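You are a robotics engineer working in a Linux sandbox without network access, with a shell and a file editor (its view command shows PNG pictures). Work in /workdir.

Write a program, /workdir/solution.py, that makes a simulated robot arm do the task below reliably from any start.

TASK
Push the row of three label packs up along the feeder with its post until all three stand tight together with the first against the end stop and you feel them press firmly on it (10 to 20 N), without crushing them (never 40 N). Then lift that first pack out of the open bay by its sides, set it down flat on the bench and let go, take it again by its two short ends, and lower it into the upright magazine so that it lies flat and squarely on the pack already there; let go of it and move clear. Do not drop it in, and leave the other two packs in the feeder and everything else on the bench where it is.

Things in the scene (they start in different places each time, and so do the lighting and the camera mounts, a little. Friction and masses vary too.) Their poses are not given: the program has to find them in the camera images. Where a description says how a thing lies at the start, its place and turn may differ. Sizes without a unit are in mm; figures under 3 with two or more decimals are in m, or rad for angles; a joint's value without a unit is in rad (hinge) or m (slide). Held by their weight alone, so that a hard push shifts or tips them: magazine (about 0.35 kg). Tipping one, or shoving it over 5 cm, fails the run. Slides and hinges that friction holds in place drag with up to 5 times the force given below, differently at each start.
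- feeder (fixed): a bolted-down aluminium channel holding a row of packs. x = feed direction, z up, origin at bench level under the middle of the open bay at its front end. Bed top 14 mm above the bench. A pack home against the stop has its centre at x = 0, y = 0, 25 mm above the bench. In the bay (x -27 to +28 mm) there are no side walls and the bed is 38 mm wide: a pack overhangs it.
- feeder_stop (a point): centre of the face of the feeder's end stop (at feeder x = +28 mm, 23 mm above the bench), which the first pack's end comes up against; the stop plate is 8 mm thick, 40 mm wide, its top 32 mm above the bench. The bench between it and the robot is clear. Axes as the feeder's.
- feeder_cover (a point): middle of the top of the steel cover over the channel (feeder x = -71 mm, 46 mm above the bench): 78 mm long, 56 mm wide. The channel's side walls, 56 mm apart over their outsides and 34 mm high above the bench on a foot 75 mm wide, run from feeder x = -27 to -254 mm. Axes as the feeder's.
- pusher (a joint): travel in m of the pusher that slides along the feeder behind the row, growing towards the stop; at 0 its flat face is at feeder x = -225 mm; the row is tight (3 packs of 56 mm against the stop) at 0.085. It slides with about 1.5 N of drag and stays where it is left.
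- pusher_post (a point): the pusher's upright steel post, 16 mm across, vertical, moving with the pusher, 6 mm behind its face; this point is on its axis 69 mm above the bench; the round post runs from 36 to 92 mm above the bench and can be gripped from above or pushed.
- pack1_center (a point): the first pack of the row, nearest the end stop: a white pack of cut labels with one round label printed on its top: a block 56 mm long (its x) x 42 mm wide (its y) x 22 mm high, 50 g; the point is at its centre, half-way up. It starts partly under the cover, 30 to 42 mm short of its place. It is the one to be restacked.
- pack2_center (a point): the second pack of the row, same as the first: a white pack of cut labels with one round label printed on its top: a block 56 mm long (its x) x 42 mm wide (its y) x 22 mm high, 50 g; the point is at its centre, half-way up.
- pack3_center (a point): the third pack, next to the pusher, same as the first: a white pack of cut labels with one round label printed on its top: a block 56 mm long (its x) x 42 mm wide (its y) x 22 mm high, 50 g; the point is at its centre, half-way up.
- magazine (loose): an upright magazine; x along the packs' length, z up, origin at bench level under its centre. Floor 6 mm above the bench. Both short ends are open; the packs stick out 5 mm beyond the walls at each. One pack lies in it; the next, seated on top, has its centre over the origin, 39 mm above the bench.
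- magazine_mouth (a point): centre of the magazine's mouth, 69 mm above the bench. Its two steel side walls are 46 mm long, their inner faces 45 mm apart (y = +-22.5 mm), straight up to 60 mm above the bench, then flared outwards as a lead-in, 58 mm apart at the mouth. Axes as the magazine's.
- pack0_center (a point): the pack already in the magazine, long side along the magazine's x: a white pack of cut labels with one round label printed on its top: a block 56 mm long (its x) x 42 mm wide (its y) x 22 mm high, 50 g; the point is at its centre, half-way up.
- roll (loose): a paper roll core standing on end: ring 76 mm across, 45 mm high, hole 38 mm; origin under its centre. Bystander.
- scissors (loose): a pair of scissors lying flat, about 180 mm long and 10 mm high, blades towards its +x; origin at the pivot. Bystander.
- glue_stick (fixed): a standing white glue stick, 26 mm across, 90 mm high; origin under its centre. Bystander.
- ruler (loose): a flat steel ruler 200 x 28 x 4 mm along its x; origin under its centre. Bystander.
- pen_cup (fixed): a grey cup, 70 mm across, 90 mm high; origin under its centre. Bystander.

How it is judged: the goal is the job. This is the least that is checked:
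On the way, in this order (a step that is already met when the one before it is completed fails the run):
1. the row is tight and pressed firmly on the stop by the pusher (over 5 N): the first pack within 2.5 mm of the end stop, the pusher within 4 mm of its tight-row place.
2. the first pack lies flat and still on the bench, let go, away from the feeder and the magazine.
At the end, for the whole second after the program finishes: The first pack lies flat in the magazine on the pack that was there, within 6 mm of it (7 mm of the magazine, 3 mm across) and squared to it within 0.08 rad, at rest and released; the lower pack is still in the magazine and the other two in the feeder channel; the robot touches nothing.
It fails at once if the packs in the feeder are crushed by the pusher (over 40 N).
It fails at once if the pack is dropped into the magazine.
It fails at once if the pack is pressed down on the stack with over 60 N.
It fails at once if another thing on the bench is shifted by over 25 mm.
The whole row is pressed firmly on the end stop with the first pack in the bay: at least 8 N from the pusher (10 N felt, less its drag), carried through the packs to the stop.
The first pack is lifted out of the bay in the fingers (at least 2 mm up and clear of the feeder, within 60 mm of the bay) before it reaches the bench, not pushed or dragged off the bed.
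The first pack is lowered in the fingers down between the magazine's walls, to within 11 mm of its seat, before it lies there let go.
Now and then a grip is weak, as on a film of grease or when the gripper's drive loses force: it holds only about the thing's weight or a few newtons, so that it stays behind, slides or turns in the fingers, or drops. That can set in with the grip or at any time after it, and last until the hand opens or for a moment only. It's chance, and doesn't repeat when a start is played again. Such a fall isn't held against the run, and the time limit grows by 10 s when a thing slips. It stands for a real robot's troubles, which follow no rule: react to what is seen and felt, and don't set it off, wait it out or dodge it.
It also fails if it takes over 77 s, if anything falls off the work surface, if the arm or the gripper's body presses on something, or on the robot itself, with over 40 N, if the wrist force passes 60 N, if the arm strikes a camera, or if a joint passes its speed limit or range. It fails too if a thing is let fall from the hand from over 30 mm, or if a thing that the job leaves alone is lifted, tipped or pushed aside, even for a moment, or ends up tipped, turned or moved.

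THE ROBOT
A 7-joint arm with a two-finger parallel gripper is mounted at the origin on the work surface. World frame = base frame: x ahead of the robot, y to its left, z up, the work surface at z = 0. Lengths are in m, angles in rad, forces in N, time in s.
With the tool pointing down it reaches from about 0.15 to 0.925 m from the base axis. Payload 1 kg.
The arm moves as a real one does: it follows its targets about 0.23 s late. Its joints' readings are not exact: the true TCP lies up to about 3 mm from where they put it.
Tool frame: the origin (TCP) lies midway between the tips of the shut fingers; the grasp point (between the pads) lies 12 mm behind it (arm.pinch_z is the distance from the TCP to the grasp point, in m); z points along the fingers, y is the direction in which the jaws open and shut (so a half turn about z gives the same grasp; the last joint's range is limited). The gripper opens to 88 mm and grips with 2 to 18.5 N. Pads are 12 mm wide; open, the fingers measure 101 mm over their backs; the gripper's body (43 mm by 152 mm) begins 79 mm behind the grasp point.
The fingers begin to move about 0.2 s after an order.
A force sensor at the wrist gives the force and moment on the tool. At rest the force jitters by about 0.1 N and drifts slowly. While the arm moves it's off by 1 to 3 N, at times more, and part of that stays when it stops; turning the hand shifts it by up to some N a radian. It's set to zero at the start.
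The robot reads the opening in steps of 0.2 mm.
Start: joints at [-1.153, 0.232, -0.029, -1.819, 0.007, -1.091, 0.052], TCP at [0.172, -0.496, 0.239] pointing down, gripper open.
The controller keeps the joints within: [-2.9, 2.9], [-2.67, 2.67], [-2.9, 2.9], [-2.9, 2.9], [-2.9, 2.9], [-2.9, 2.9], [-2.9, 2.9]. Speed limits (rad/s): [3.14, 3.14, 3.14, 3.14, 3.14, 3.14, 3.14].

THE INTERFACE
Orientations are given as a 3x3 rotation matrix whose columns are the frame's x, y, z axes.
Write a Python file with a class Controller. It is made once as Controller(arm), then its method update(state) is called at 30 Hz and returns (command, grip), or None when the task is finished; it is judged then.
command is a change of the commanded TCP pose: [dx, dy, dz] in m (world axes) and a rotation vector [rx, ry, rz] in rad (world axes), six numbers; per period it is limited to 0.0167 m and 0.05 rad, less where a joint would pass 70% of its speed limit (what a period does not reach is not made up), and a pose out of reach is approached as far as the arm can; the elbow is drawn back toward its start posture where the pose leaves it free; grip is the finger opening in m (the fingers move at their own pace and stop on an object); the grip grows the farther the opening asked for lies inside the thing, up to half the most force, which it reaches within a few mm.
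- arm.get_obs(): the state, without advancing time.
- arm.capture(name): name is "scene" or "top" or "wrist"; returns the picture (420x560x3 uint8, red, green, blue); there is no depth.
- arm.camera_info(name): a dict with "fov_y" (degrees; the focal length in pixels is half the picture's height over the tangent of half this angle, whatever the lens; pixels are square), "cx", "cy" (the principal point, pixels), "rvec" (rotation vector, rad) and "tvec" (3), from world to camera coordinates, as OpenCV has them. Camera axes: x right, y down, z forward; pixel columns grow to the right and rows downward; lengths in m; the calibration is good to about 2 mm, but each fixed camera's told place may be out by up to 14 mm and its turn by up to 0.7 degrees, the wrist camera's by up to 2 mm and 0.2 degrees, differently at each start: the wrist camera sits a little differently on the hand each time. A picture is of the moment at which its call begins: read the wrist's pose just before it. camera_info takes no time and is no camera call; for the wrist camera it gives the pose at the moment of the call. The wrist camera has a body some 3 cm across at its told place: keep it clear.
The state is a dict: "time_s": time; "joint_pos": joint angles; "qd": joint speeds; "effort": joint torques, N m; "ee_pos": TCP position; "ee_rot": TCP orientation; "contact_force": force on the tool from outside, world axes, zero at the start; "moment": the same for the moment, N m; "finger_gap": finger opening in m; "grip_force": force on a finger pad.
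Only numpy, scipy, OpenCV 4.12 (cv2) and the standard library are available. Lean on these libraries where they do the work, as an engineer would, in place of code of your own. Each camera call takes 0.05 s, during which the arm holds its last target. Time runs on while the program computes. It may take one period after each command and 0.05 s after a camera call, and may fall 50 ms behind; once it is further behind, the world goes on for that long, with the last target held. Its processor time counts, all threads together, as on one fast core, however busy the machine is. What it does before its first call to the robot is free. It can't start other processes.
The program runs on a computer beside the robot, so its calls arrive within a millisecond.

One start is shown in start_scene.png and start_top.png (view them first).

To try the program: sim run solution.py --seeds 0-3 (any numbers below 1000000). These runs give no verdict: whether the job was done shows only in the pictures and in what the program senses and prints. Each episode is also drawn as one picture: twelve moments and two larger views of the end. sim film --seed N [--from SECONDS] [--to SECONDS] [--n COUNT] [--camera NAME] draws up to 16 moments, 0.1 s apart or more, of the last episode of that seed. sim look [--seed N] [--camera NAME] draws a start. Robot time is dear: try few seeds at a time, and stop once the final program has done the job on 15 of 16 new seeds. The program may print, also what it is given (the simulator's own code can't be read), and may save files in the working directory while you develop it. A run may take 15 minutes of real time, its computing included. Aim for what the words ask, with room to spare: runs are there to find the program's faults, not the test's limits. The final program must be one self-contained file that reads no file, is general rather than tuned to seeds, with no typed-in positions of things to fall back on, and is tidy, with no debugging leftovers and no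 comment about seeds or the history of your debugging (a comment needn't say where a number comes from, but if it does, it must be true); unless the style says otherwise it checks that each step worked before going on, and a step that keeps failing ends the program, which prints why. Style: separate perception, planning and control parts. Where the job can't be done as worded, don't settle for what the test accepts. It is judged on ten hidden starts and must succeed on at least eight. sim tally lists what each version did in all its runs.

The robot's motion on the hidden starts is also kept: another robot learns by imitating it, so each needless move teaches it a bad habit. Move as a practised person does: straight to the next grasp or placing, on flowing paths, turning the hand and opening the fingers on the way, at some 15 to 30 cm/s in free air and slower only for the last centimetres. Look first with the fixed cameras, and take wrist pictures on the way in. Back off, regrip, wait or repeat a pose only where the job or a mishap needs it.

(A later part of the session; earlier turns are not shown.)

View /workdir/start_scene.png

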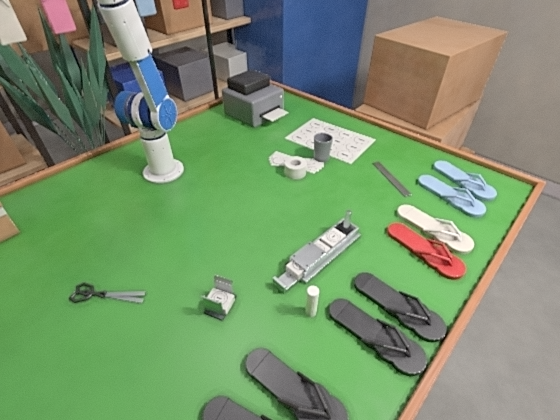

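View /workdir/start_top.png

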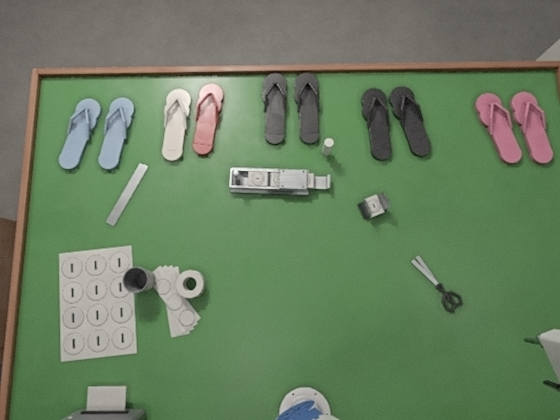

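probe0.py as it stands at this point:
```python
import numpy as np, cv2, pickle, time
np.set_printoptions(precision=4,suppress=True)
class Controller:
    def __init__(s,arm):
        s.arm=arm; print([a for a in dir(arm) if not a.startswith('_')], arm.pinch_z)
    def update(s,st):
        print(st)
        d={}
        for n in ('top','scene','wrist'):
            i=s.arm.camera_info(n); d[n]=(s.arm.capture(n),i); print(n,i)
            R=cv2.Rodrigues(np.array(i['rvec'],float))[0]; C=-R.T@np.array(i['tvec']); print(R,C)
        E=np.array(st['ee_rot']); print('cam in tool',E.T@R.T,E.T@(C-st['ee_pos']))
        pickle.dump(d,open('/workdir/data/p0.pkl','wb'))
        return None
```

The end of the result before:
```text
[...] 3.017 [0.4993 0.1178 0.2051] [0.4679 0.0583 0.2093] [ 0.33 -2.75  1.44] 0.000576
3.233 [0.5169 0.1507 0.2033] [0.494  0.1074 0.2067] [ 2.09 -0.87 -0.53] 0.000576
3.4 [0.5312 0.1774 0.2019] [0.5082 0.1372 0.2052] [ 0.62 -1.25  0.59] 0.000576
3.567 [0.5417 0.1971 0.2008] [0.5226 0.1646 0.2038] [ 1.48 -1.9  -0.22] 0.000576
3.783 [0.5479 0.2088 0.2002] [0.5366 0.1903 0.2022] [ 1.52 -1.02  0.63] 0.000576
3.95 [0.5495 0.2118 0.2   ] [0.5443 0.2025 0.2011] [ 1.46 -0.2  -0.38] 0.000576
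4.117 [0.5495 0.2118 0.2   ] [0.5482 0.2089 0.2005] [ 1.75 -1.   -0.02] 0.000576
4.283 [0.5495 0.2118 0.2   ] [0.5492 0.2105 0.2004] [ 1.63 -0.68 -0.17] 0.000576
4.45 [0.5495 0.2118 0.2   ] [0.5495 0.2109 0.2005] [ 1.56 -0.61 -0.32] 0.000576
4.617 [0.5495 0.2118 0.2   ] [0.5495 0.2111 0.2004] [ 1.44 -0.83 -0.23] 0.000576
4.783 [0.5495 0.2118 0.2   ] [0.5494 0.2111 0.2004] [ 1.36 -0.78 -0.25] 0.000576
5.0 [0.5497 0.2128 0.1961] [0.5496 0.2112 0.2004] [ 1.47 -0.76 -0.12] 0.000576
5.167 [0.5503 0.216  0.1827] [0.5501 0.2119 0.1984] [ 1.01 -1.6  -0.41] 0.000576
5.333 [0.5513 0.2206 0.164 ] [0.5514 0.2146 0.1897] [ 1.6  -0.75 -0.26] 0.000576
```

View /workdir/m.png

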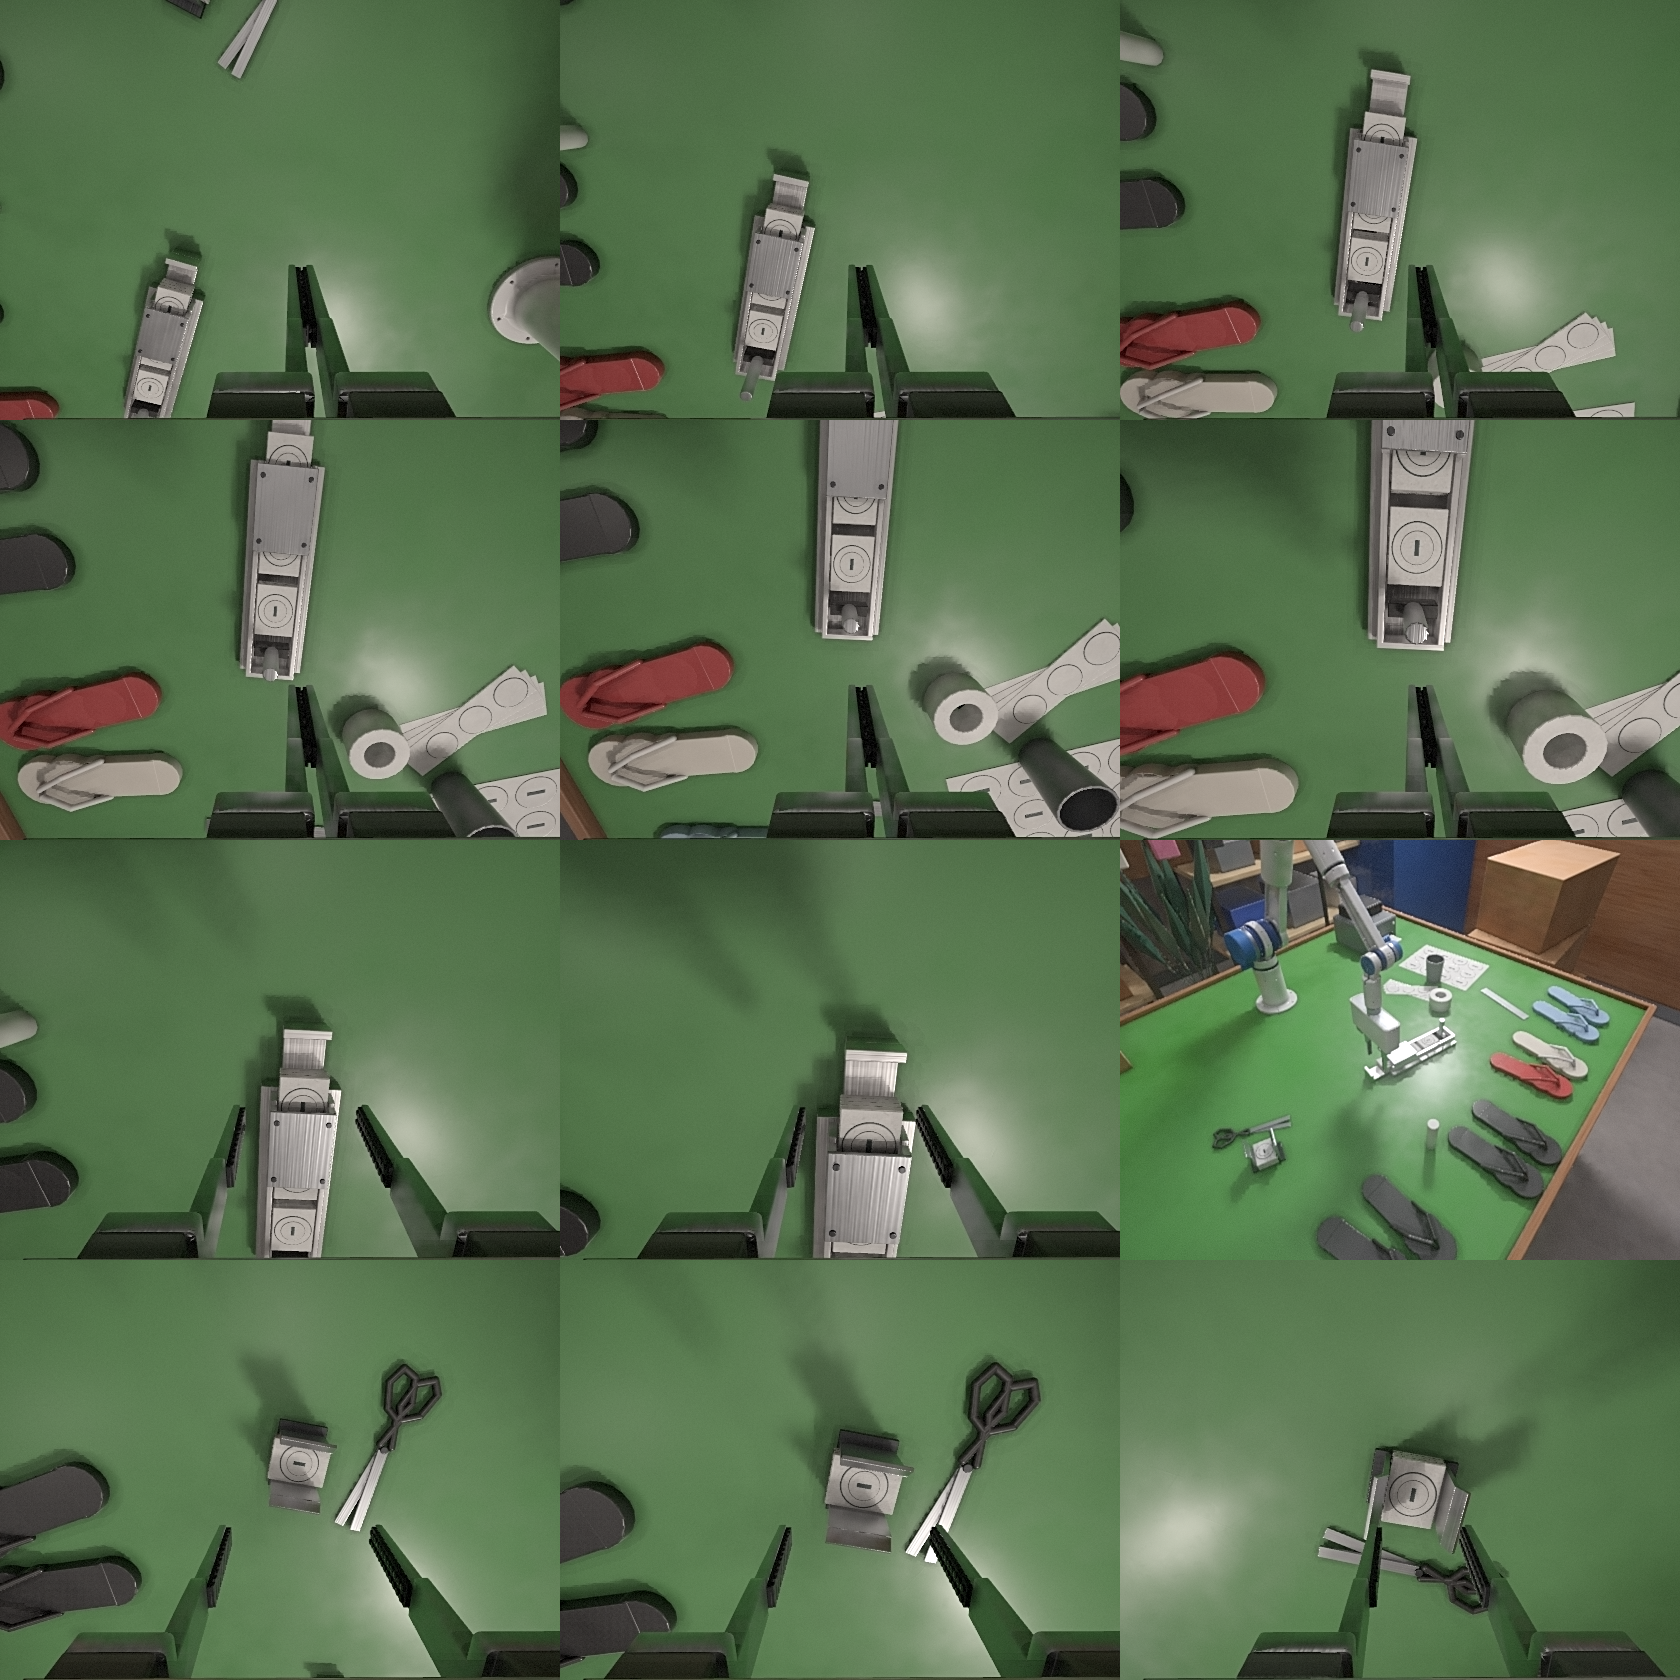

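```bash
cd /workdir; cat > u.py <<'E'
import pickle,cv2,numpy as np
np.set_printoptions(precision=4,suppress=True,linewidth=160)
def cam(i):
    R=cv2.Rodrigues(np.array(i['rvec'],float))[0];f=210/np.tan(np.radians(i['fov_y']/2))
    return np.array([[f,0,i['cx']],[0,f,i['cy']],[0,0,1]]),R,np.array(i['tvec'])
def rect(img,i,c,yaw,z,w,h,res):
    K,R,t=cam(i);ex=np.array([np.cos(yaw),np.sin(yaw),0]);ey=np.array([np.sin(yaw),-np.cos(yaw),0])
    o=np.r_[c[:2],z]-ex*w/2-ey*h/2
    H=K@np.c_[R@ex*res,R@ey*res,R@o+t]
    return cv2.warpPerspective(img,H,(int(round(w/res)),int(round(h/res))),flags=cv2.INTER_CUBIC|cv2.WARP_INVERSE_MAP)
E
python3 -c "
from u import *
L,P=pickle.load(open('data/p1.pkl','rb'))
bay=np.array([.5043,-.0184]);y=np.arctan2(-.0184-.2118,.5043-.5495);d=np.array([np.cos(y),np.sin(y)])
I=[rect(P[k][1][...,::-1],P[k][2],bay-.11*d,y,.046,.34,.1,.0004) for k in (5,6,7,8,9,10,11,12)]
for a in I:
  for x in range(0,850,125): a[::4,x]=(0,0,255)
  a[125,::4]=(0,0,255)
cv2.imwrite('m.png',np.vstack([np.hstack(I[i:i+2]) for i in range(0,8,2)]))
I=[rect(P[k][1][...,::-1],P[k][2],np.array([.4857,-.3571]),-.2,.028,.14,.14,.00025) for k in (14,15,16)]
for a in I:
  a[::4,280]=(0,0,255);a[280,::4]=(0,0,255)
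cv2.imwrite('z.png',np.hstack(I))
for p in P[1:]:
  K,R,t=cam(p[2]);E=p[3]['ee_rot'];print(p[0],E.T@(-R.T@t-p[3]['ee_pos']),cv2.Rodrigues(E.T@R.T)[0].ravel())
"
```

View /workdir/m.png

View /workdir/z.png

```text
mv [ 0.0842 -0.0119 -0.1473] [-0.2495 -0.2483  1.556 ]
mv [ 0.0842 -0.0119 -0.1473] [-0.2495 -0.2483  1.556 ]
mv [ 0.0842 -0.0119 -0.1473] [-0.2495 -0.2483  1.556 ]
mv [ 0.0842 -0.0119 -0.1473] [-0.2495 -0.2483  1.556 ]
mv [ 0.0842 -0.0119 -0.1473] [-0.2495 -0.2483  1.556 ]
mv [ 0.0842 -0.0119 -0.1473] [-0.2495 -0.2483  1.5559]
mv [ 0.0842 -0.0119 -0.1473] [-0.2495 -0.2483  1.5559]
mv [ 0.0842 -0.0119 -0.1473] [-0.2495 -0.2483  1.556 ]
post_hi [ 0.0842 -0.0119 -0.1473] [-0.2495 -0.2483  1.5559]
post_lo [ 0.0842 -0.0119 -0.1473] [-0.2495 -0.2483  1.556 ]
bay_hi [ 0.0842 -0.0119 -0.1473] [-0.2495 -0.2483  1.5559]
bay_lo [ 0.0842 -0.0119 -0.1473] [-0.2495 -0.2483  1.5559]
sc [ 0.3356 -0.5154 -0.6553] [ 0.3387 -0.9657 -2.3129]
mag_hi [ 0.0842 -0.0119 -0.1473] [-0.2495 -0.2483  1.556 ]
mag_lo [ 0.0842 -0.0119 -0.1473] [-0.2495 -0.2483  1.556 ]
mag_t [ 0.0842 -0.0119 -0.1473] [-0.2495 -0.2483  1.556 ]
```

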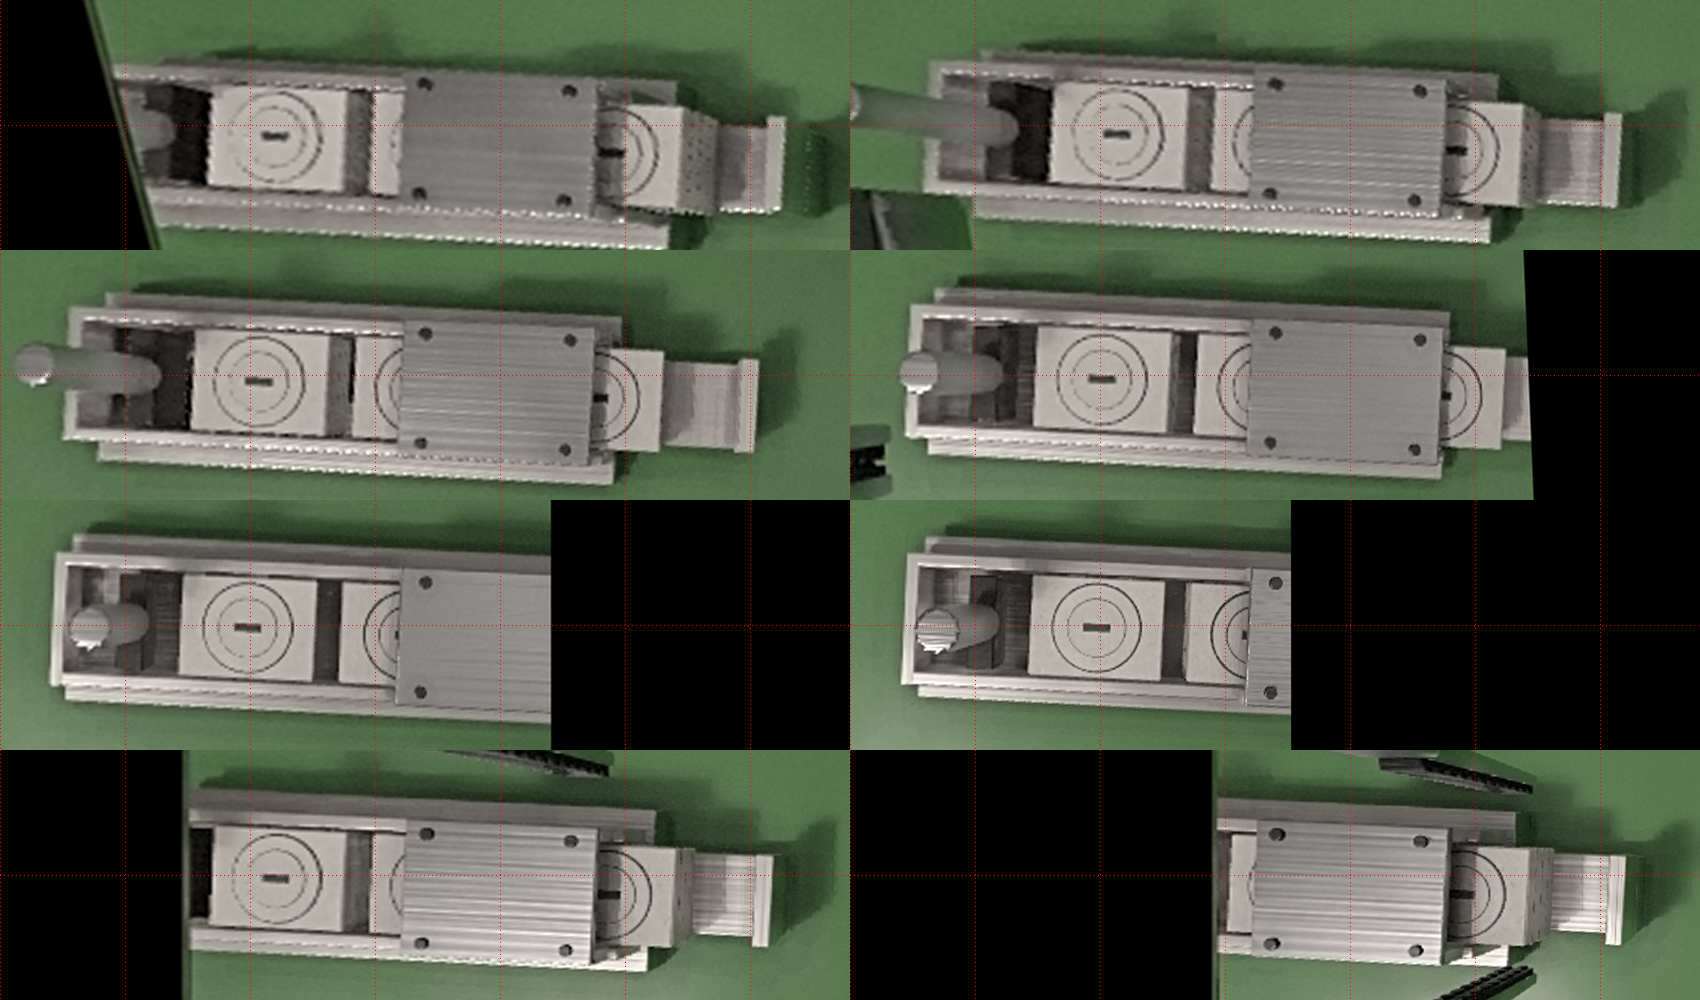

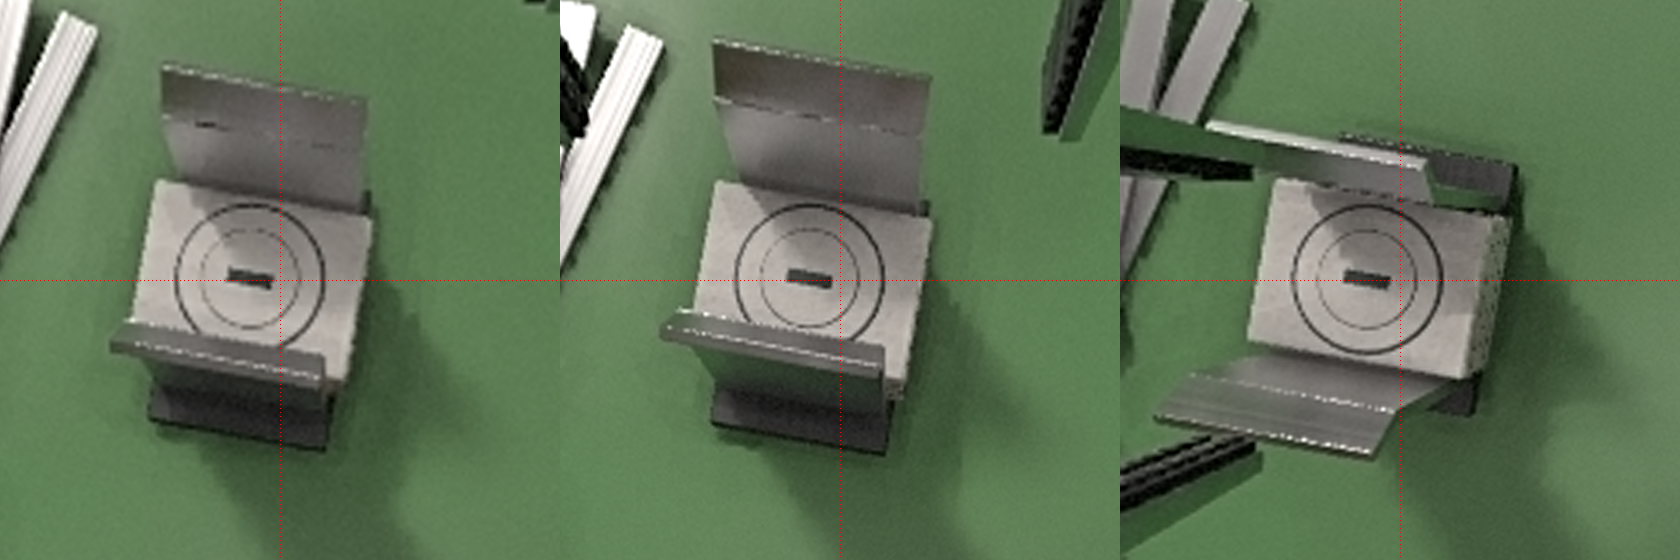

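```bash
cd /workdir; for s in $(seq 24 71); do f=$(sim look --seed $s --camera top | sed 's/picture: //'); mv $f data/top_$s.png; done
cat > part1.py <<'E'
"""Press a row of label packs home in their feeder and restack the first in a magazine.

Perception turns pictures into poses, control turns strokes into arm commands, and
planning (class Job) strings the steps together and checks each of them.
Lengths are in m, angles in rad, forces in N; a pose is a 4x4 matrix.
"""
from collections import namedtuple

import cv2
import numpy as np
from scipy.spatial.transform import Rotation

cv2.setNumThreads(1)

MM = 0.001

# Sizes of the things, each in its own frame.
PACK_HALF = np.array([28, 21, 11]) * MM
LABEL_RINGS = (18.5 * MM, 12.3 * MM)
LABEL_BAR_HALF = (5.7 * MM, 1.7 * MM)
BAY_PACK_Z = 25 * MM
COVER_X, COVER_Z = -71 * MM, 46 * MM
SCREWS = np.array([[COVER_X + x * MM, y * MM, COVER_Z + 0.5 * MM]
                   for x in (-29, 29) for y in (-22, 22)])
SCREW_RADIUS = 2.7 * MM
POST_BACK_X, POST_TOP_Z, PUSHER_TRAVEL = -239 * MM, 92 * MM, 85 * MM
LOWER_PACK_Z, SEAT_Z, MOUTH_Z = 17 * MM, 39 * MM, 69 * MM
PAD_HALF_WIDTH, FULL_OPENING = 6 * MM, 88 * MM


class Failure(Exception):
    """A step that cannot be completed; the message says why."""


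# ----------------------------------------------------------------------------------
# Geometry
# ----------------------------------------------------------------------------------

def make_pose(position, rotation):
    pose = np.eye(4)
    pose[:3, :3], pose[:3, 3] = rotation, position
    return pose


def flat_pose(x, y, z, yaw):
    c, s = np.cos(yaw), np.sin(yaw)
    return make_pose((x, y, z), [[c, -s, 0], [s, c, 0], [0, 0, 1]])


def shifted(pose, x=0.0, y=0.0, z=0.0):
    return pose @ flat_pose(x, y, z, 0.0)


def transform(pose, points):
    return np.asarray(points) @ pose[:3, :3].T + pose[:3, 3]


def local(pose, points):
    return (np.asarray(points) - pose[:3, 3]) @ pose[:3, :3]


def yaw_of(pose):
    return np.arctan2(pose[1, 0], pose[0, 0])


def tilt_of(pose):
    return np.arccos(min(1.0, abs(pose[2, 2])))


def nearest_turn(yaw, reference, period=np.pi):
    """The angle equal to yaw modulo period that lies closest to reference."""
    return reference + (yaw - reference + period / 2) % period - period / 2


def box_corners(low, high):
    return np.array([[x, y, z] for x in (low[0], high[0]) for y in (low[1], high[1])
                     for z in (low[2], high[2])], float)


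# ----------------------------------------------------------------------------------
# Perception
# ----------------------------------------------------------------------------------

Box = namedtuple("Box", "pose half")
Fit = namedtuple("Fit", "pose support")


class View:
    """One picture with its camera geometry and the boxes known to block its sight."""

    def __init__(self, picture, info, blockers=(), hand=None):
        focal = picture.shape[0] / 2 / np.tan(np.radians(info["fov_y"]) / 2)
        intrinsics = np.array([[focal, 0, info["cx"]], [0, focal, info["cy"]], [0, 0, 1]])
        rotation = cv2.Rodrigues(np.array(info["rvec"], float))[0]
        self.matrix = intrinsics @ np.c_[rotation, info["tvec"]]
        self.eye = -rotation.T @ np.asarray(info["tvec"])
        self.blockers, self.hand = list(blockers), hand
        red, green, blue = cv2.split(picture.astype(np.float32))
        self.grey = (red + green + blue) / 3
        self.greenness = (green - np.maximum(red, blue)) / (green + 10)

    def project(self, points):
        h = np.asarray(points) @ self.matrix[:, :3].T + self.matrix[:, 3]
        return h[..., :2] / h[..., 2:]

    def shows(self, points, blockers=(), margin=8):
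        """Which points are inside the picture and not behind a box."""
        u, v = self.project(points).T
        rows, columns = self.grey.shape
        seen = (u > margin) & (u < columns - margin) & (v > margin) & (v < rows - margin)
        for box in [*self.blockers, *blockers]:
            start = local(box.pose, self.eye)
            ray = local(box.pose, points) - start + 1e-12
            a, b = (-box.half - start) / ray, (box.half - start) / ray
            enter, leave = np.minimum(a, b).max(1), np.maximum(a, b).min(1)
            seen &= ~((enter < leave) & (enter < 1) & (leave > 0))
        return seen


class Plan:
    """A square grid on the xy plane of a pose, onto which pictures are rectified."""

    def __init__(self, pose, half_size, step):
        self.step, self.mid = step, int(round(half_size / step))
        self.size = 2 * self.mid + 1
        self.pose = pose

    def point(self, column, row):
        column, row = np.asarray(column), np.asarray(row)
        cells = np.stack([column - self.mid, row - self.mid, 0 * row], -1)
        return transform(self.pose, cells * self.step)

    def cell(self, points):
        return local(self.pose, points)[..., :2] / self.step + self.mid

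    def rectify(self, view, layer, outside=0.0):
        axes = np.c_[self.pose[:, :2] * self.step, np.r_[self.point(0, 0), 1]]
        return cv2.warpPerspective(layer, view.matrix @ axes, (self.size, self.size),
                                   flags=cv2.INTER_LINEAR | cv2.WARP_INVERSE_MAP,
                                   borderValue=outside)


def correlate(image, template):
    """Normalised correlation, indexed by the place of the template's centre."""
    rows, columns = template.shape[0] // 2, template.shape[1] // 2
    score = cv2.matchTemplate(image, template, cv2.TM_CCOEFF_NORMED)
    return np.pad(score, ((rows, rows), (columns, columns)), constant_values=-1)


def label_template(step, blur):
    """The printed rings and a round stand-in for the bar, dark on white."""
    fine = 5
    count = (2 * int(20 * MM / step) + 1)
    axis = (np.arange(count * fine) - (count * fine - 1) / 2) * step / fine
    radius = np.hypot(*np.meshgrid(axis, axis))
    ink = (np.abs(radius - LABEL_RINGS[0]) < 0.5 * MM) * 1.0
    ink += (np.abs(radius - LABEL_RINGS[1]) < 0.25 * MM) * 0.8
    ink += np.where(radius < LABEL_BAR_HALF[0],
                    np.minimum(1, LABEL_BAR_HALF[1] / (radius + 1e-9)) * 0.7, 0)
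    ink = cv2.resize(ink.astype(np.float32), (count, count), interpolation=cv2.INTER_AREA)
    return cv2.GaussianBlur(ink, (0, 0), blur)


def ink_of(grey, width):
    """Relative darkness of marks that are thinner than width (in cells)."""
    paper = cv2.morphologyEx(grey, cv2.MORPH_CLOSE, np.ones((width, width), np.uint8))
    return (paper - grey) / (paper + 20)


def bar_direction(view, centre):
    """Direction of the bar in the middle of a label, which runs along the pack."""
    plan = Plan(flat_pose(*centre, 0.0), 8 * MM, 0.5 * MM)
    grey = plan.rectify(view, view.grey)
    dark = np.maximum(0, (np.median(grey) * 2 + grey.min()) / 3 - grey)
    moments = cv2.moments(dark.astype(np.float32))
    return 0.5 * np.arctan2(2 * moments["mu11"], moments["mu20"] - moments["mu02"])


class Survey:
    """Rough places of the feeder and the magazine, and free bench, from the top camera."""

    FEEDER_PARTS = np.array([[-254, -27, 35], [-27, 36, 20]]) * MM   # x from, x to, half width

    def __init__(self, view):
        self.view = view
        self.plan = Plan(flat_pose(0.45, 0.0, 0.02, 0.0), 0.55, 4 * MM)
        greenness = self.plan.rectify(view, view.greenness)
        self.things = np.clip(1 - greenness / 0.08, 0, 1).astype(np.float32)
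        self.feeder = self._find_feeder()
        self.magazine = self._find_magazine()

    def _feeder_template(self, yaw, step):
        count = int(170 * MM / step)
        axis = np.arange(-count, count + 1) * step
        x, y = np.meshgrid(axis, axis)
        along = x * np.cos(yaw) + y * np.sin(yaw) - 109 * MM
        across = np.abs(y * np.cos(yaw) - x * np.sin(yaw))
        outside = np.min([np.max([start - along, along - end, across - half], 0)
                          for start, end, half in self.FEEDER_PARTS], 0)
        inner, rim = outside < 0, (outside >= 0) & (outside < 20 * MM)
        return (inner / inner.sum() - rim / rim.sum()).astype(np.float32)

    def _find_feeder(self):
        """Match the feeder's outline against every long blob, both ways round."""
        count, blobs, stats, _ = cv2.connectedComponentsWithStats(
            cv2.morphologyEx((self.things > 0.5).astype(np.uint8), cv2.MORPH_OPEN,
                             np.ones((5, 5), np.uint8)))
        best = (0.0, None)
        for index in range(1, count):
            if not 0.012 < stats[index, cv2.CC_STAT_AREA] * self.plan.step ** 2 < 0.04:
                continue
            moments = cv2.moments((blobs == index).astype(np.uint8))
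            middle = np.array([moments["m10"], moments["m01"]]) / moments["m00"]
            axis = 0.5 * np.arctan2(2 * moments["mu11"], moments["mu20"] - moments["mu02"])
            for yaw in (axis, axis + np.pi):
                template = self._feeder_template(yaw, self.plan.step)
                size = len(template) + 16
                patch = cv2.getRectSubPix(self.things, (size, size), tuple(middle))
                _, score, _, at = cv2.minMaxLoc(cv2.matchTemplate(patch, template, cv2.TM_CCORR))
                if score > best[0]:
                    x, y, _ = self.plan.point(*(middle + at - 8))
                    best = (score, shifted(flat_pose(x, y, 0, yaw), x=109 * MM))
        if best[0] < 0.6:
            raise Failure("the feeder is not in the top camera's picture")
        self.fs = best[0]
        return best[1]

    def _find_magazine(self):
        """The small lone thing, away from the feeder, that best shows a pack's label."""
        axis = np.arange(-14, 15) * self.plan.step
        radius = np.hypot(*np.meshgrid(axis, axis))
        inner, rim = radius < 26 * MM, (radius > 44 * MM) & (radius < 56 * MM)
        kernel = (inner / inner.sum() - rim / rim.sum()).astype(np.float32)
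        lone = cv2.filter2D(self.things, -1, kernel)
        peaks = (lone > 0.15) & (lone == cv2.dilate(lone, np.ones((11, 11), np.uint8)))
        template = label_template(1.5 * MM, 0.9)
        found = []
        for row, column in zip(*np.nonzero(peaks)):
            x, y, _ = self.plan.point(column, row)
            along, across, _ = local(self.feeder, (x, y, 0))
            if -0.28 < along < 0.05 and abs(across) < 0.05:
                continue
            plan = Plan(flat_pose(x, y, LOWER_PACK_Z + PACK_HALF[2], 0), 39 * MM, 1.5 * MM)
            ink = ink_of(plan.rectify(self.view, self.view.grey), 5)
            _, score, _, at = cv2.minMaxLoc(correlate(np.minimum(ink, 0.3), template))
            found.append((score + lone[row, column] / 2, plan.point(*at), score, lone[row,column]))
        if not found:
            raise Failure("the magazine is not in the top camera's picture")
        self.found = sorted(found, key=lambda item: -item[0])
        centre = max(found, key=lambda item: item[0])[1]
        return flat_pose(centre[0], centre[1], 0, bar_direction(self.view, centre))
E
cat > t1.py <<'E'
from u import *
import time
from part1 import *
info=pickle.load(open('data/p0.pkl','rb'))['top'][1]
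T=[]
for s in range(72):
    im=cv2.imread(f'data/top_{s}.png');t=time.process_time()
    v=View(im[...,::-1],info)
    try:S=Survey(v)
    except Failure as e: print(s,e);continue
    dt=time.process_time()-t
    print(s,round(dt,3),round(S.fs,2),S.feeder[:2,3],round(yaw_of(S.feeder),2),S.magazine[:2,3],round(yaw_of(S.magazine),2),[(np.round([f[0],f[2],f[3]],2)) for f in S.found[:2]])
    for P,pts in((S.feeder,[[0,0,.02],[-.254,0,.02]]),(S.magazine,[[-.04,0,.028],[.04,0,.028]])):
        a,b=v.project(transform(P,pts)).astype(int);cv2.line(im,tuple(a),tuple(b),(0,0,255),1);cv2.circle(im,tuple(a),3,(255,0,0))
    T.append(im[130:290,170:450])
T+=[T[0]*0]*(72-len(T))
cv2.imwrite('m.png',np.vstack([np.hstack(T[i:i+6]) for i in range(0,72,6)]))
E
python3 t1.py
```

View /workdir/m.png

```text
0 0.638 0.89 [ 0.5054 -0.0075] -1.81 [ 0.485 -0.355] -0.48 [array([1.01, 0.53, 0.98]), array([0.71, 0.32, 0.78])]
1 0.633 0.76 [0.6558 0.0785] -1.33 [ 0.4605 -0.186 ] 0.09 [array([0.97, 0.49, 0.97]), array([0.75, 0.36, 0.79])]
2 0.411 0.86 [0.535  0.0404] -1.8 [ 0.663 -0.212] -0.11 [array([0.84, 0.36, 0.97]), array([0.8 , 0.39, 0.83])]
3 0.4 0.84 [ 0.5535 -0.0333] -1.55 [ 0.6205 -0.301 ] -0.56 [array([0.93, 0.44, 0.98]), array([0.74, 0.35, 0.78])]
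4 0.467 0.91 [0.5685 0.0532] -1.89 [ 0.5005 -0.296 ] 0.01 [array([1.04, 0.55, 0.98]), array([0.75, 0.35, 0.79])]
5 0.505 0.82 [0.4892 0.1397] -1.68 [ 0.6535 -0.2555] -1.54 [array([0.8 , 0.3 , 0.99]), array([0.72, 0.33, 0.78])]
6 0.501 0.85 [ 0.559 -0.11 ] -1.65 [ 0.4405 -0.125 ] 0.06 [array([1.08, 0.6 , 0.96]), array([0.74, 0.35, 0.79])]
7 0.5 0.87 [0.5901 0.1034] -1.74 [ 0.59   -0.3605] 0.81 [array([0.91, 0.42, 0.98]), array([0.78, 0.38, 0.81])]
8 0.447 0.8 [0.5201 0.0421] -1.47 [ 0.563  -0.1725] 0.14 [array([1.04, 0.56, 0.96]), array([0.77, 0.32, 0.9 ])]
9 0.459 0.87 [ 0.6196 -0.0582] -1.41 [ 0.6325 -0.2065] -0.34 [array([1.09, 0.6 , 0.99]), array([0.76, 0.35, 0.83])]
10 0.371 0.83 [ 0.5268 -0.0612] -1.79 [ 0.703  -0.1865] -0.05 [array([1.09, 0.6 , 0.99]), array([0.76, 0.37, 0.78])]
11 0.834 0.88 [ 0.4527 -0.1169] -1.81 [ 0.564 -0.275] 0.44 [array([1.  , 0.51, 0.97]), array([0.75, 0.35, 0.81])]
12 0.414 0.86 [0.4723 0.1426] -1.75 [ 0.582  -0.2045] 0.01 [array([0.85, 0.38, 0.94]), array([0.76, 0.37, 0.79])]
13 0.726 0.75 [0.6969 0.2294] -3.1 [ 0.4285 -0.205 ] -0.18 [array([0.97, 0.51, 0.92]), array([0.94, 0.62, 0.63])]
14 0.431 0.86 [ 0.5036 -0.0525] -1.42 [ 0.647  -0.1345] -0.09 [array([1.02, 0.52, 0.99]), array([0.75, 0.35, 0.79])]
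15 0.425 0.87 [ 0.5292 -0.0423] -1.82 [ 0.421 -0.202] -0.12 [array([1.01, 0.55, 0.92]), array([0.71, 0.32, 0.79])]
16 0.424 0.83 [ 0.5372 -0.0534] -1.63 [ 0.4135 -0.335 ] 0.38 [array([0.89, 0.44, 0.89]), array([0.82, 0.42, 0.8 ])]
17 0.457 0.76 [0.7345 0.1981] -2.99 [0.637  0.2035] 1.3 [array([0.97, 0.64, 0.66]), array([0.97, 0.54, 0.87])]
18 0.371 0.83 [0.5121 0.0657] -1.81 [ 0.542 -0.279] -0.5 [array([0.91, 0.41, 0.99]), array([0.8, 0.4, 0.8])]
19 0.44 0.84 [ 0.569  -0.0329] -1.8 [ 0.5595 -0.31  ] 0.63 [array([0.9 , 0.43, 0.96]), array([0.74, 0.36, 0.77])]
20 0.318 0.86 [ 0.5325 -0.089 ] -1.57 [ 0.4555 -0.2165] -0.04 [array([0.93, 0.52, 0.81]), array([0.76, 0.35, 0.81])]
21 0.588 0.88 [ 0.6064 -0.0062] -1.78 [ 0.385 -0.307] -0.67 [array([1.05, 0.59, 0.92]), array([0.8 , 0.45, 0.69])]
22 0.601 0.87 [0.6202 0.0267] -1.49 [ 0.6045 -0.2715] -0.02 [array([0.94, 0.45, 0.99]), array([0.73, 0.33, 0.79])]
23 0.44 0.89 [0.5142 0.0038] -1.8 [ 0.558 -0.116] -0.45 [array([1.  , 0.51, 0.99]), array([0.74, 0.34, 0.8 ])]
24 0.456 0.86 [ 0.5274 -0.109 ] -1.59 [ 0.4565 -0.226 ] 0.06 [array([0.83, 0.37, 0.93]), array([0.77, 0.38, 0.78])]
25 0.27 0.81 [ 0.5985 -0.1091] -1.63 [ 0.5845 -0.291 ] -0.11 [array([1.04, 0.56, 0.95]), array([0.8 , 0.4 , 0.79])]
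26 0.432 0.82 [0.643  0.0254] -1.5 [ 0.602 -0.159] -0.19 [array([0.95, 0.47, 0.96]), array([0.71, 0.31, 0.8 ])]
27 0.489 0.88 [ 0.533  -0.0985] -1.69 [ 0.438 -0.218] 0.07 [array([1.06, 0.57, 0.97]), array([0.75, 0.35, 0.81])]
28 0.546 0.85 [0.4826 0.0654] -1.82 [ 0.5555 -0.237 ] -0.34 [array([0.9 , 0.41, 0.98]), array([0.74, 0.33, 0.81])]
29 0.548 0.9 [ 0.4514 -0.0045] -1.68 [ 0.4675 -0.1985] -0.79 [array([1.1 , 0.65, 0.9 ]), array([0.73, 0.33, 0.82])]
30 0.558 0.87 [ 0.5308 -0.0127] -1.5 [ 0.4925 -0.257 ] 0.81 [array([1.06, 0.57, 0.99]), array([0.74, 0.35, 0.8 ])]
31 0.334 0.89 [ 0.5652 -0.0599] -1.47 [ 0.435  -0.2875] 0.46 [array([1.03, 0.54, 0.97]), array([0.74, 0.34, 0.81])]
32 0.302 0.89 [0.5468 0.1409] -1.65 [ 0.6295 -0.2995] 0.14 [array([0.77, 0.28, 0.98]), array([0.74, 0.35, 0.77])]
33 0.386 0.91 [ 0.4936 -0.0455] -1.72 [ 0.558 -0.263] 0.16 [array([1.01, 0.52, 0.98]), array([0.74, 0.34, 0.8 ])]
34 0.531 0.79 [0.5668 0.1282] -1.52 [ 0.522 -0.322] -0.32 [array([0.83, 0.37, 0.92]), array([0.81, 0.45, 0.73])]
35 0.529 0.77 [0.6533 0.2819] 3.02 [ 0.559  -0.3325] 0.1 [array([0.93, 0.48, 0.9 ]), array([0.69, 0.4 , 0.59])]
36 0.511 0.89 [ 0.6234 -0.02  ] -1.65 [ 0.5415 -0.2255] 0.3 [array([0.97, 0.51, 0.9 ]), array([0.8 , 0.39, 0.81])]
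37 0.424 0.83 [0.6489 0.0638] -1.44 [ 0.514  -0.3855] 0.04 [array([0.78, 0.3 , 0.96]), array([0.71, 0.34, 0.74])]
38 0.441 0.76 [0.7104 0.1553] -2.91 [0.518 0.049] -1.56 [array([1.01, 0.68, 0.66]), array([0.91, 0.51, 0.81])]
39 0.656 0.89 [ 0.6382 -0.0264] -1.67 [ 0.542  -0.1525] -0.55 [array([0.85, 0.36, 0.98]), array([0.76, 0.37, 0.78])]
40 1.034 0.87 [ 0.5012 -0.1011] -1.78 [ 0.5435 -0.322 ] -0.26 [array([1.05, 0.57, 0.95]), array([0.71, 0.32, 0.77])]
41 0.406 0.89 [0.5865 0.009 ] -1.41 [ 0.5595 -0.332 ] -0.19 [array([1.1 , 0.62, 0.94]), array([0.72, 0.35, 0.74])]
42 0.465 0.85 [ 0.6496 -0.0677] -1.51 [ 0.55  -0.137] 0.25 [array([1.  , 0.54, 0.91]), array([0.77, 0.32, 0.88])]
43 0.448 0.89 [0.5746 0.0109] -1.42 [ 0.483 -0.137] 0.76 [array([1.12, 0.63, 0.99]), array([0.75, 0.35, 0.81])]
44 0.559 0.85 [ 0.6128 -0.0212] -1.32 [ 0.642 -0.265] -0.21 [array([0.94, 0.45, 0.97]), array([0.81, 0.36, 0.92])]
45 0.617 0.87 [ 0.6654 -0.0456] -1.42 [ 0.5645 -0.1585] -0.37 [array([1.04, 0.55, 1.  ]), array([0.69, 0.32, 0.74])]
46 0.285 0.78 [ 0.6237 -0.0807] -1.5 [ 0.4435 -0.344 ] -0.22 [array([0.96, 0.56, 0.79]), array([0.76, 0.36, 0.8 ])]
47 0.341 0.87 [0.6226 0.0335] -1.76 [ 0.5325 -0.259 ] -0.58 [array([1.09, 0.6 , 0.98]), array([0.72, 0.33, 0.78])]
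48 0.412 0.83 [ 0.5103 -0.0275] -1.51 [ 0.6035 -0.1235] -0.46 [array([0.83, 0.35, 0.97]), array([0.82, 0.42, 0.8 ])]
49 0.428 0.86 [0.5227 0.0532] -1.5 [ 0.4155 -0.133 ] 0.19 [array([1.05, 0.57, 0.96]), array([0.73, 0.33, 0.8 ])]
50 0.676 0.9 [0.5881 0.1376] -1.34 [ 0.5755 -0.294 ] 0.13 [array([1.  , 0.51, 0.98]), array([0.72, 0.34, 0.77])]
51 0.474 0.86 [ 0.5736 -0.1189] -1.74 [ 0.4125 -0.129 ] 0.23 [array([0.85, 0.37, 0.96]), array([0.7 , 0.3 , 0.79])]
52 0.507 0.91 [0.5826 0.0276] -1.82 [ 0.4525 -0.16  ] -0.1 [array([1.05, 0.55, 0.99]), array([0.77, 0.44, 0.66])]
53 0.347 0.88 [0.6431 0.0818] -1.35 [ 0.6405 -0.2795] 0.51 [array([0.95, 0.45, 0.99]), array([0.82, 0.44, 0.78])]
54 0.285 0.77 [ 0.4705 -0.0054] -1.53 [ 0.5605 -0.21  ] 0.02 [array([1.  , 0.55, 0.89]), array([0.72, 0.32, 0.8 ])]
55 0.282 0.88 [ 0.5038 -0.0572] -1.73 [ 0.506  -0.2765] -0.16 [array([1.05, 0.56, 0.98]), array([0.76, 0.36, 0.79])]
56 0.275 0.86 [ 0.632  -0.0183] -1.43 [ 0.6235 -0.2805] 0.79 [array([1.08, 0.6 , 0.97]), array([0.8, 0.4, 0.8])]
57 0.413 0.91 [0.6299 0.0164] -1.64 [ 0.5435 -0.327 ] -0.13 [array([1.04, 0.55, 0.98]), array([0.7 , 0.31, 0.78])]
58 0.467 0.75 [0.7006 0.216 ] 2.85 [ 0.6045 -0.2075] -0.2 [array([1.  , 0.53, 0.93]), array([0.81, 0.48, 0.66])]
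59 0.406 0.75 [0.7177 0.2212] -3.09 [0.5885 0.1285] 1.35 [array([1.  , 0.66, 0.66]), array([0.97, 0.47, 0.98])]
60 0.402 0.81 [ 0.4955 -0.0044] -1.35 [ 0.5925 -0.213 ] 0.17 [array([0.98, 0.51, 0.94]), array([0.72, 0.31, 0.8 ])]
61 0.494 0.89 [0.4786 0.1097] -1.48 [ 0.603 -0.299] 0.42 [array([1.  , 0.51, 0.98]), array([0.91, 0.46, 0.89])]
62 0.387 0.83 [0.558 0.096] -1.68 [ 0.5015 -0.179 ] 0.23 [array([1.03, 0.54, 0.98]), array([0.75, 0.36, 0.79])]
63 0.473 0.79 [ 0.488  -0.0431] -1.57 [ 0.571 -0.319] -0.04 [array([0.86, 0.39, 0.95]), array([0.79, 0.37, 0.85])]
64 0.563 0.87 [0.5519 0.0276] -1.64 [ 0.6325 -0.223 ] 0.19 [array([1.  , 0.5 , 0.99]), array([0.68, 0.3 , 0.77])]
65 0.445 0.86 [ 0.612  -0.0722] -1.74 [ 0.639 -0.314] -0.01 [array([0.8 , 0.36, 0.89]), array([0.75, 0.36, 0.77])]
66 0.383 0.85 [ 0.5045 -0.0812] -1.52 [ 0.5075 -0.295 ] -0.17 [array([1.01, 0.58, 0.87]), array([0.72, 0.37, 0.71])]
67 0.48 0.9 [ 0.5572 -0.1165] -1.69 [ 0.419 -0.238] 0.23 [array([0.88, 0.4 , 0.96]), array([0.77, 0.32, 0.9 ])]
68 0.485 0.78 [0.5979 0.125 ] -1.62 [ 0.5875 -0.3355] -0.16 [array([0.87, 0.48, 0.78]), array([0.72, 0.28, 0.89])]
69 0.415 0.76 [0.7098 0.263 ] 2.99 [0.658  0.1345] -1.53 [array([0.96, 0.63, 0.65]), array([0.83, 0.38, 0.9 ])]
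70 0.368 0.88 [ 0.6304 -0.0278] -1.35 [ 0.45  -0.238] 0.6 [array([0.91, 0.45, 0.92]), array([0.76, 0.43, 0.65])]
71 0.446 0.8 [ 0.687  -0.0351] -1.5 [ 0.4835 -0.302 ] -0.21 [array([0.74, 0.43, 0.63]), array([0.71, 0.32, 0.78])]
```

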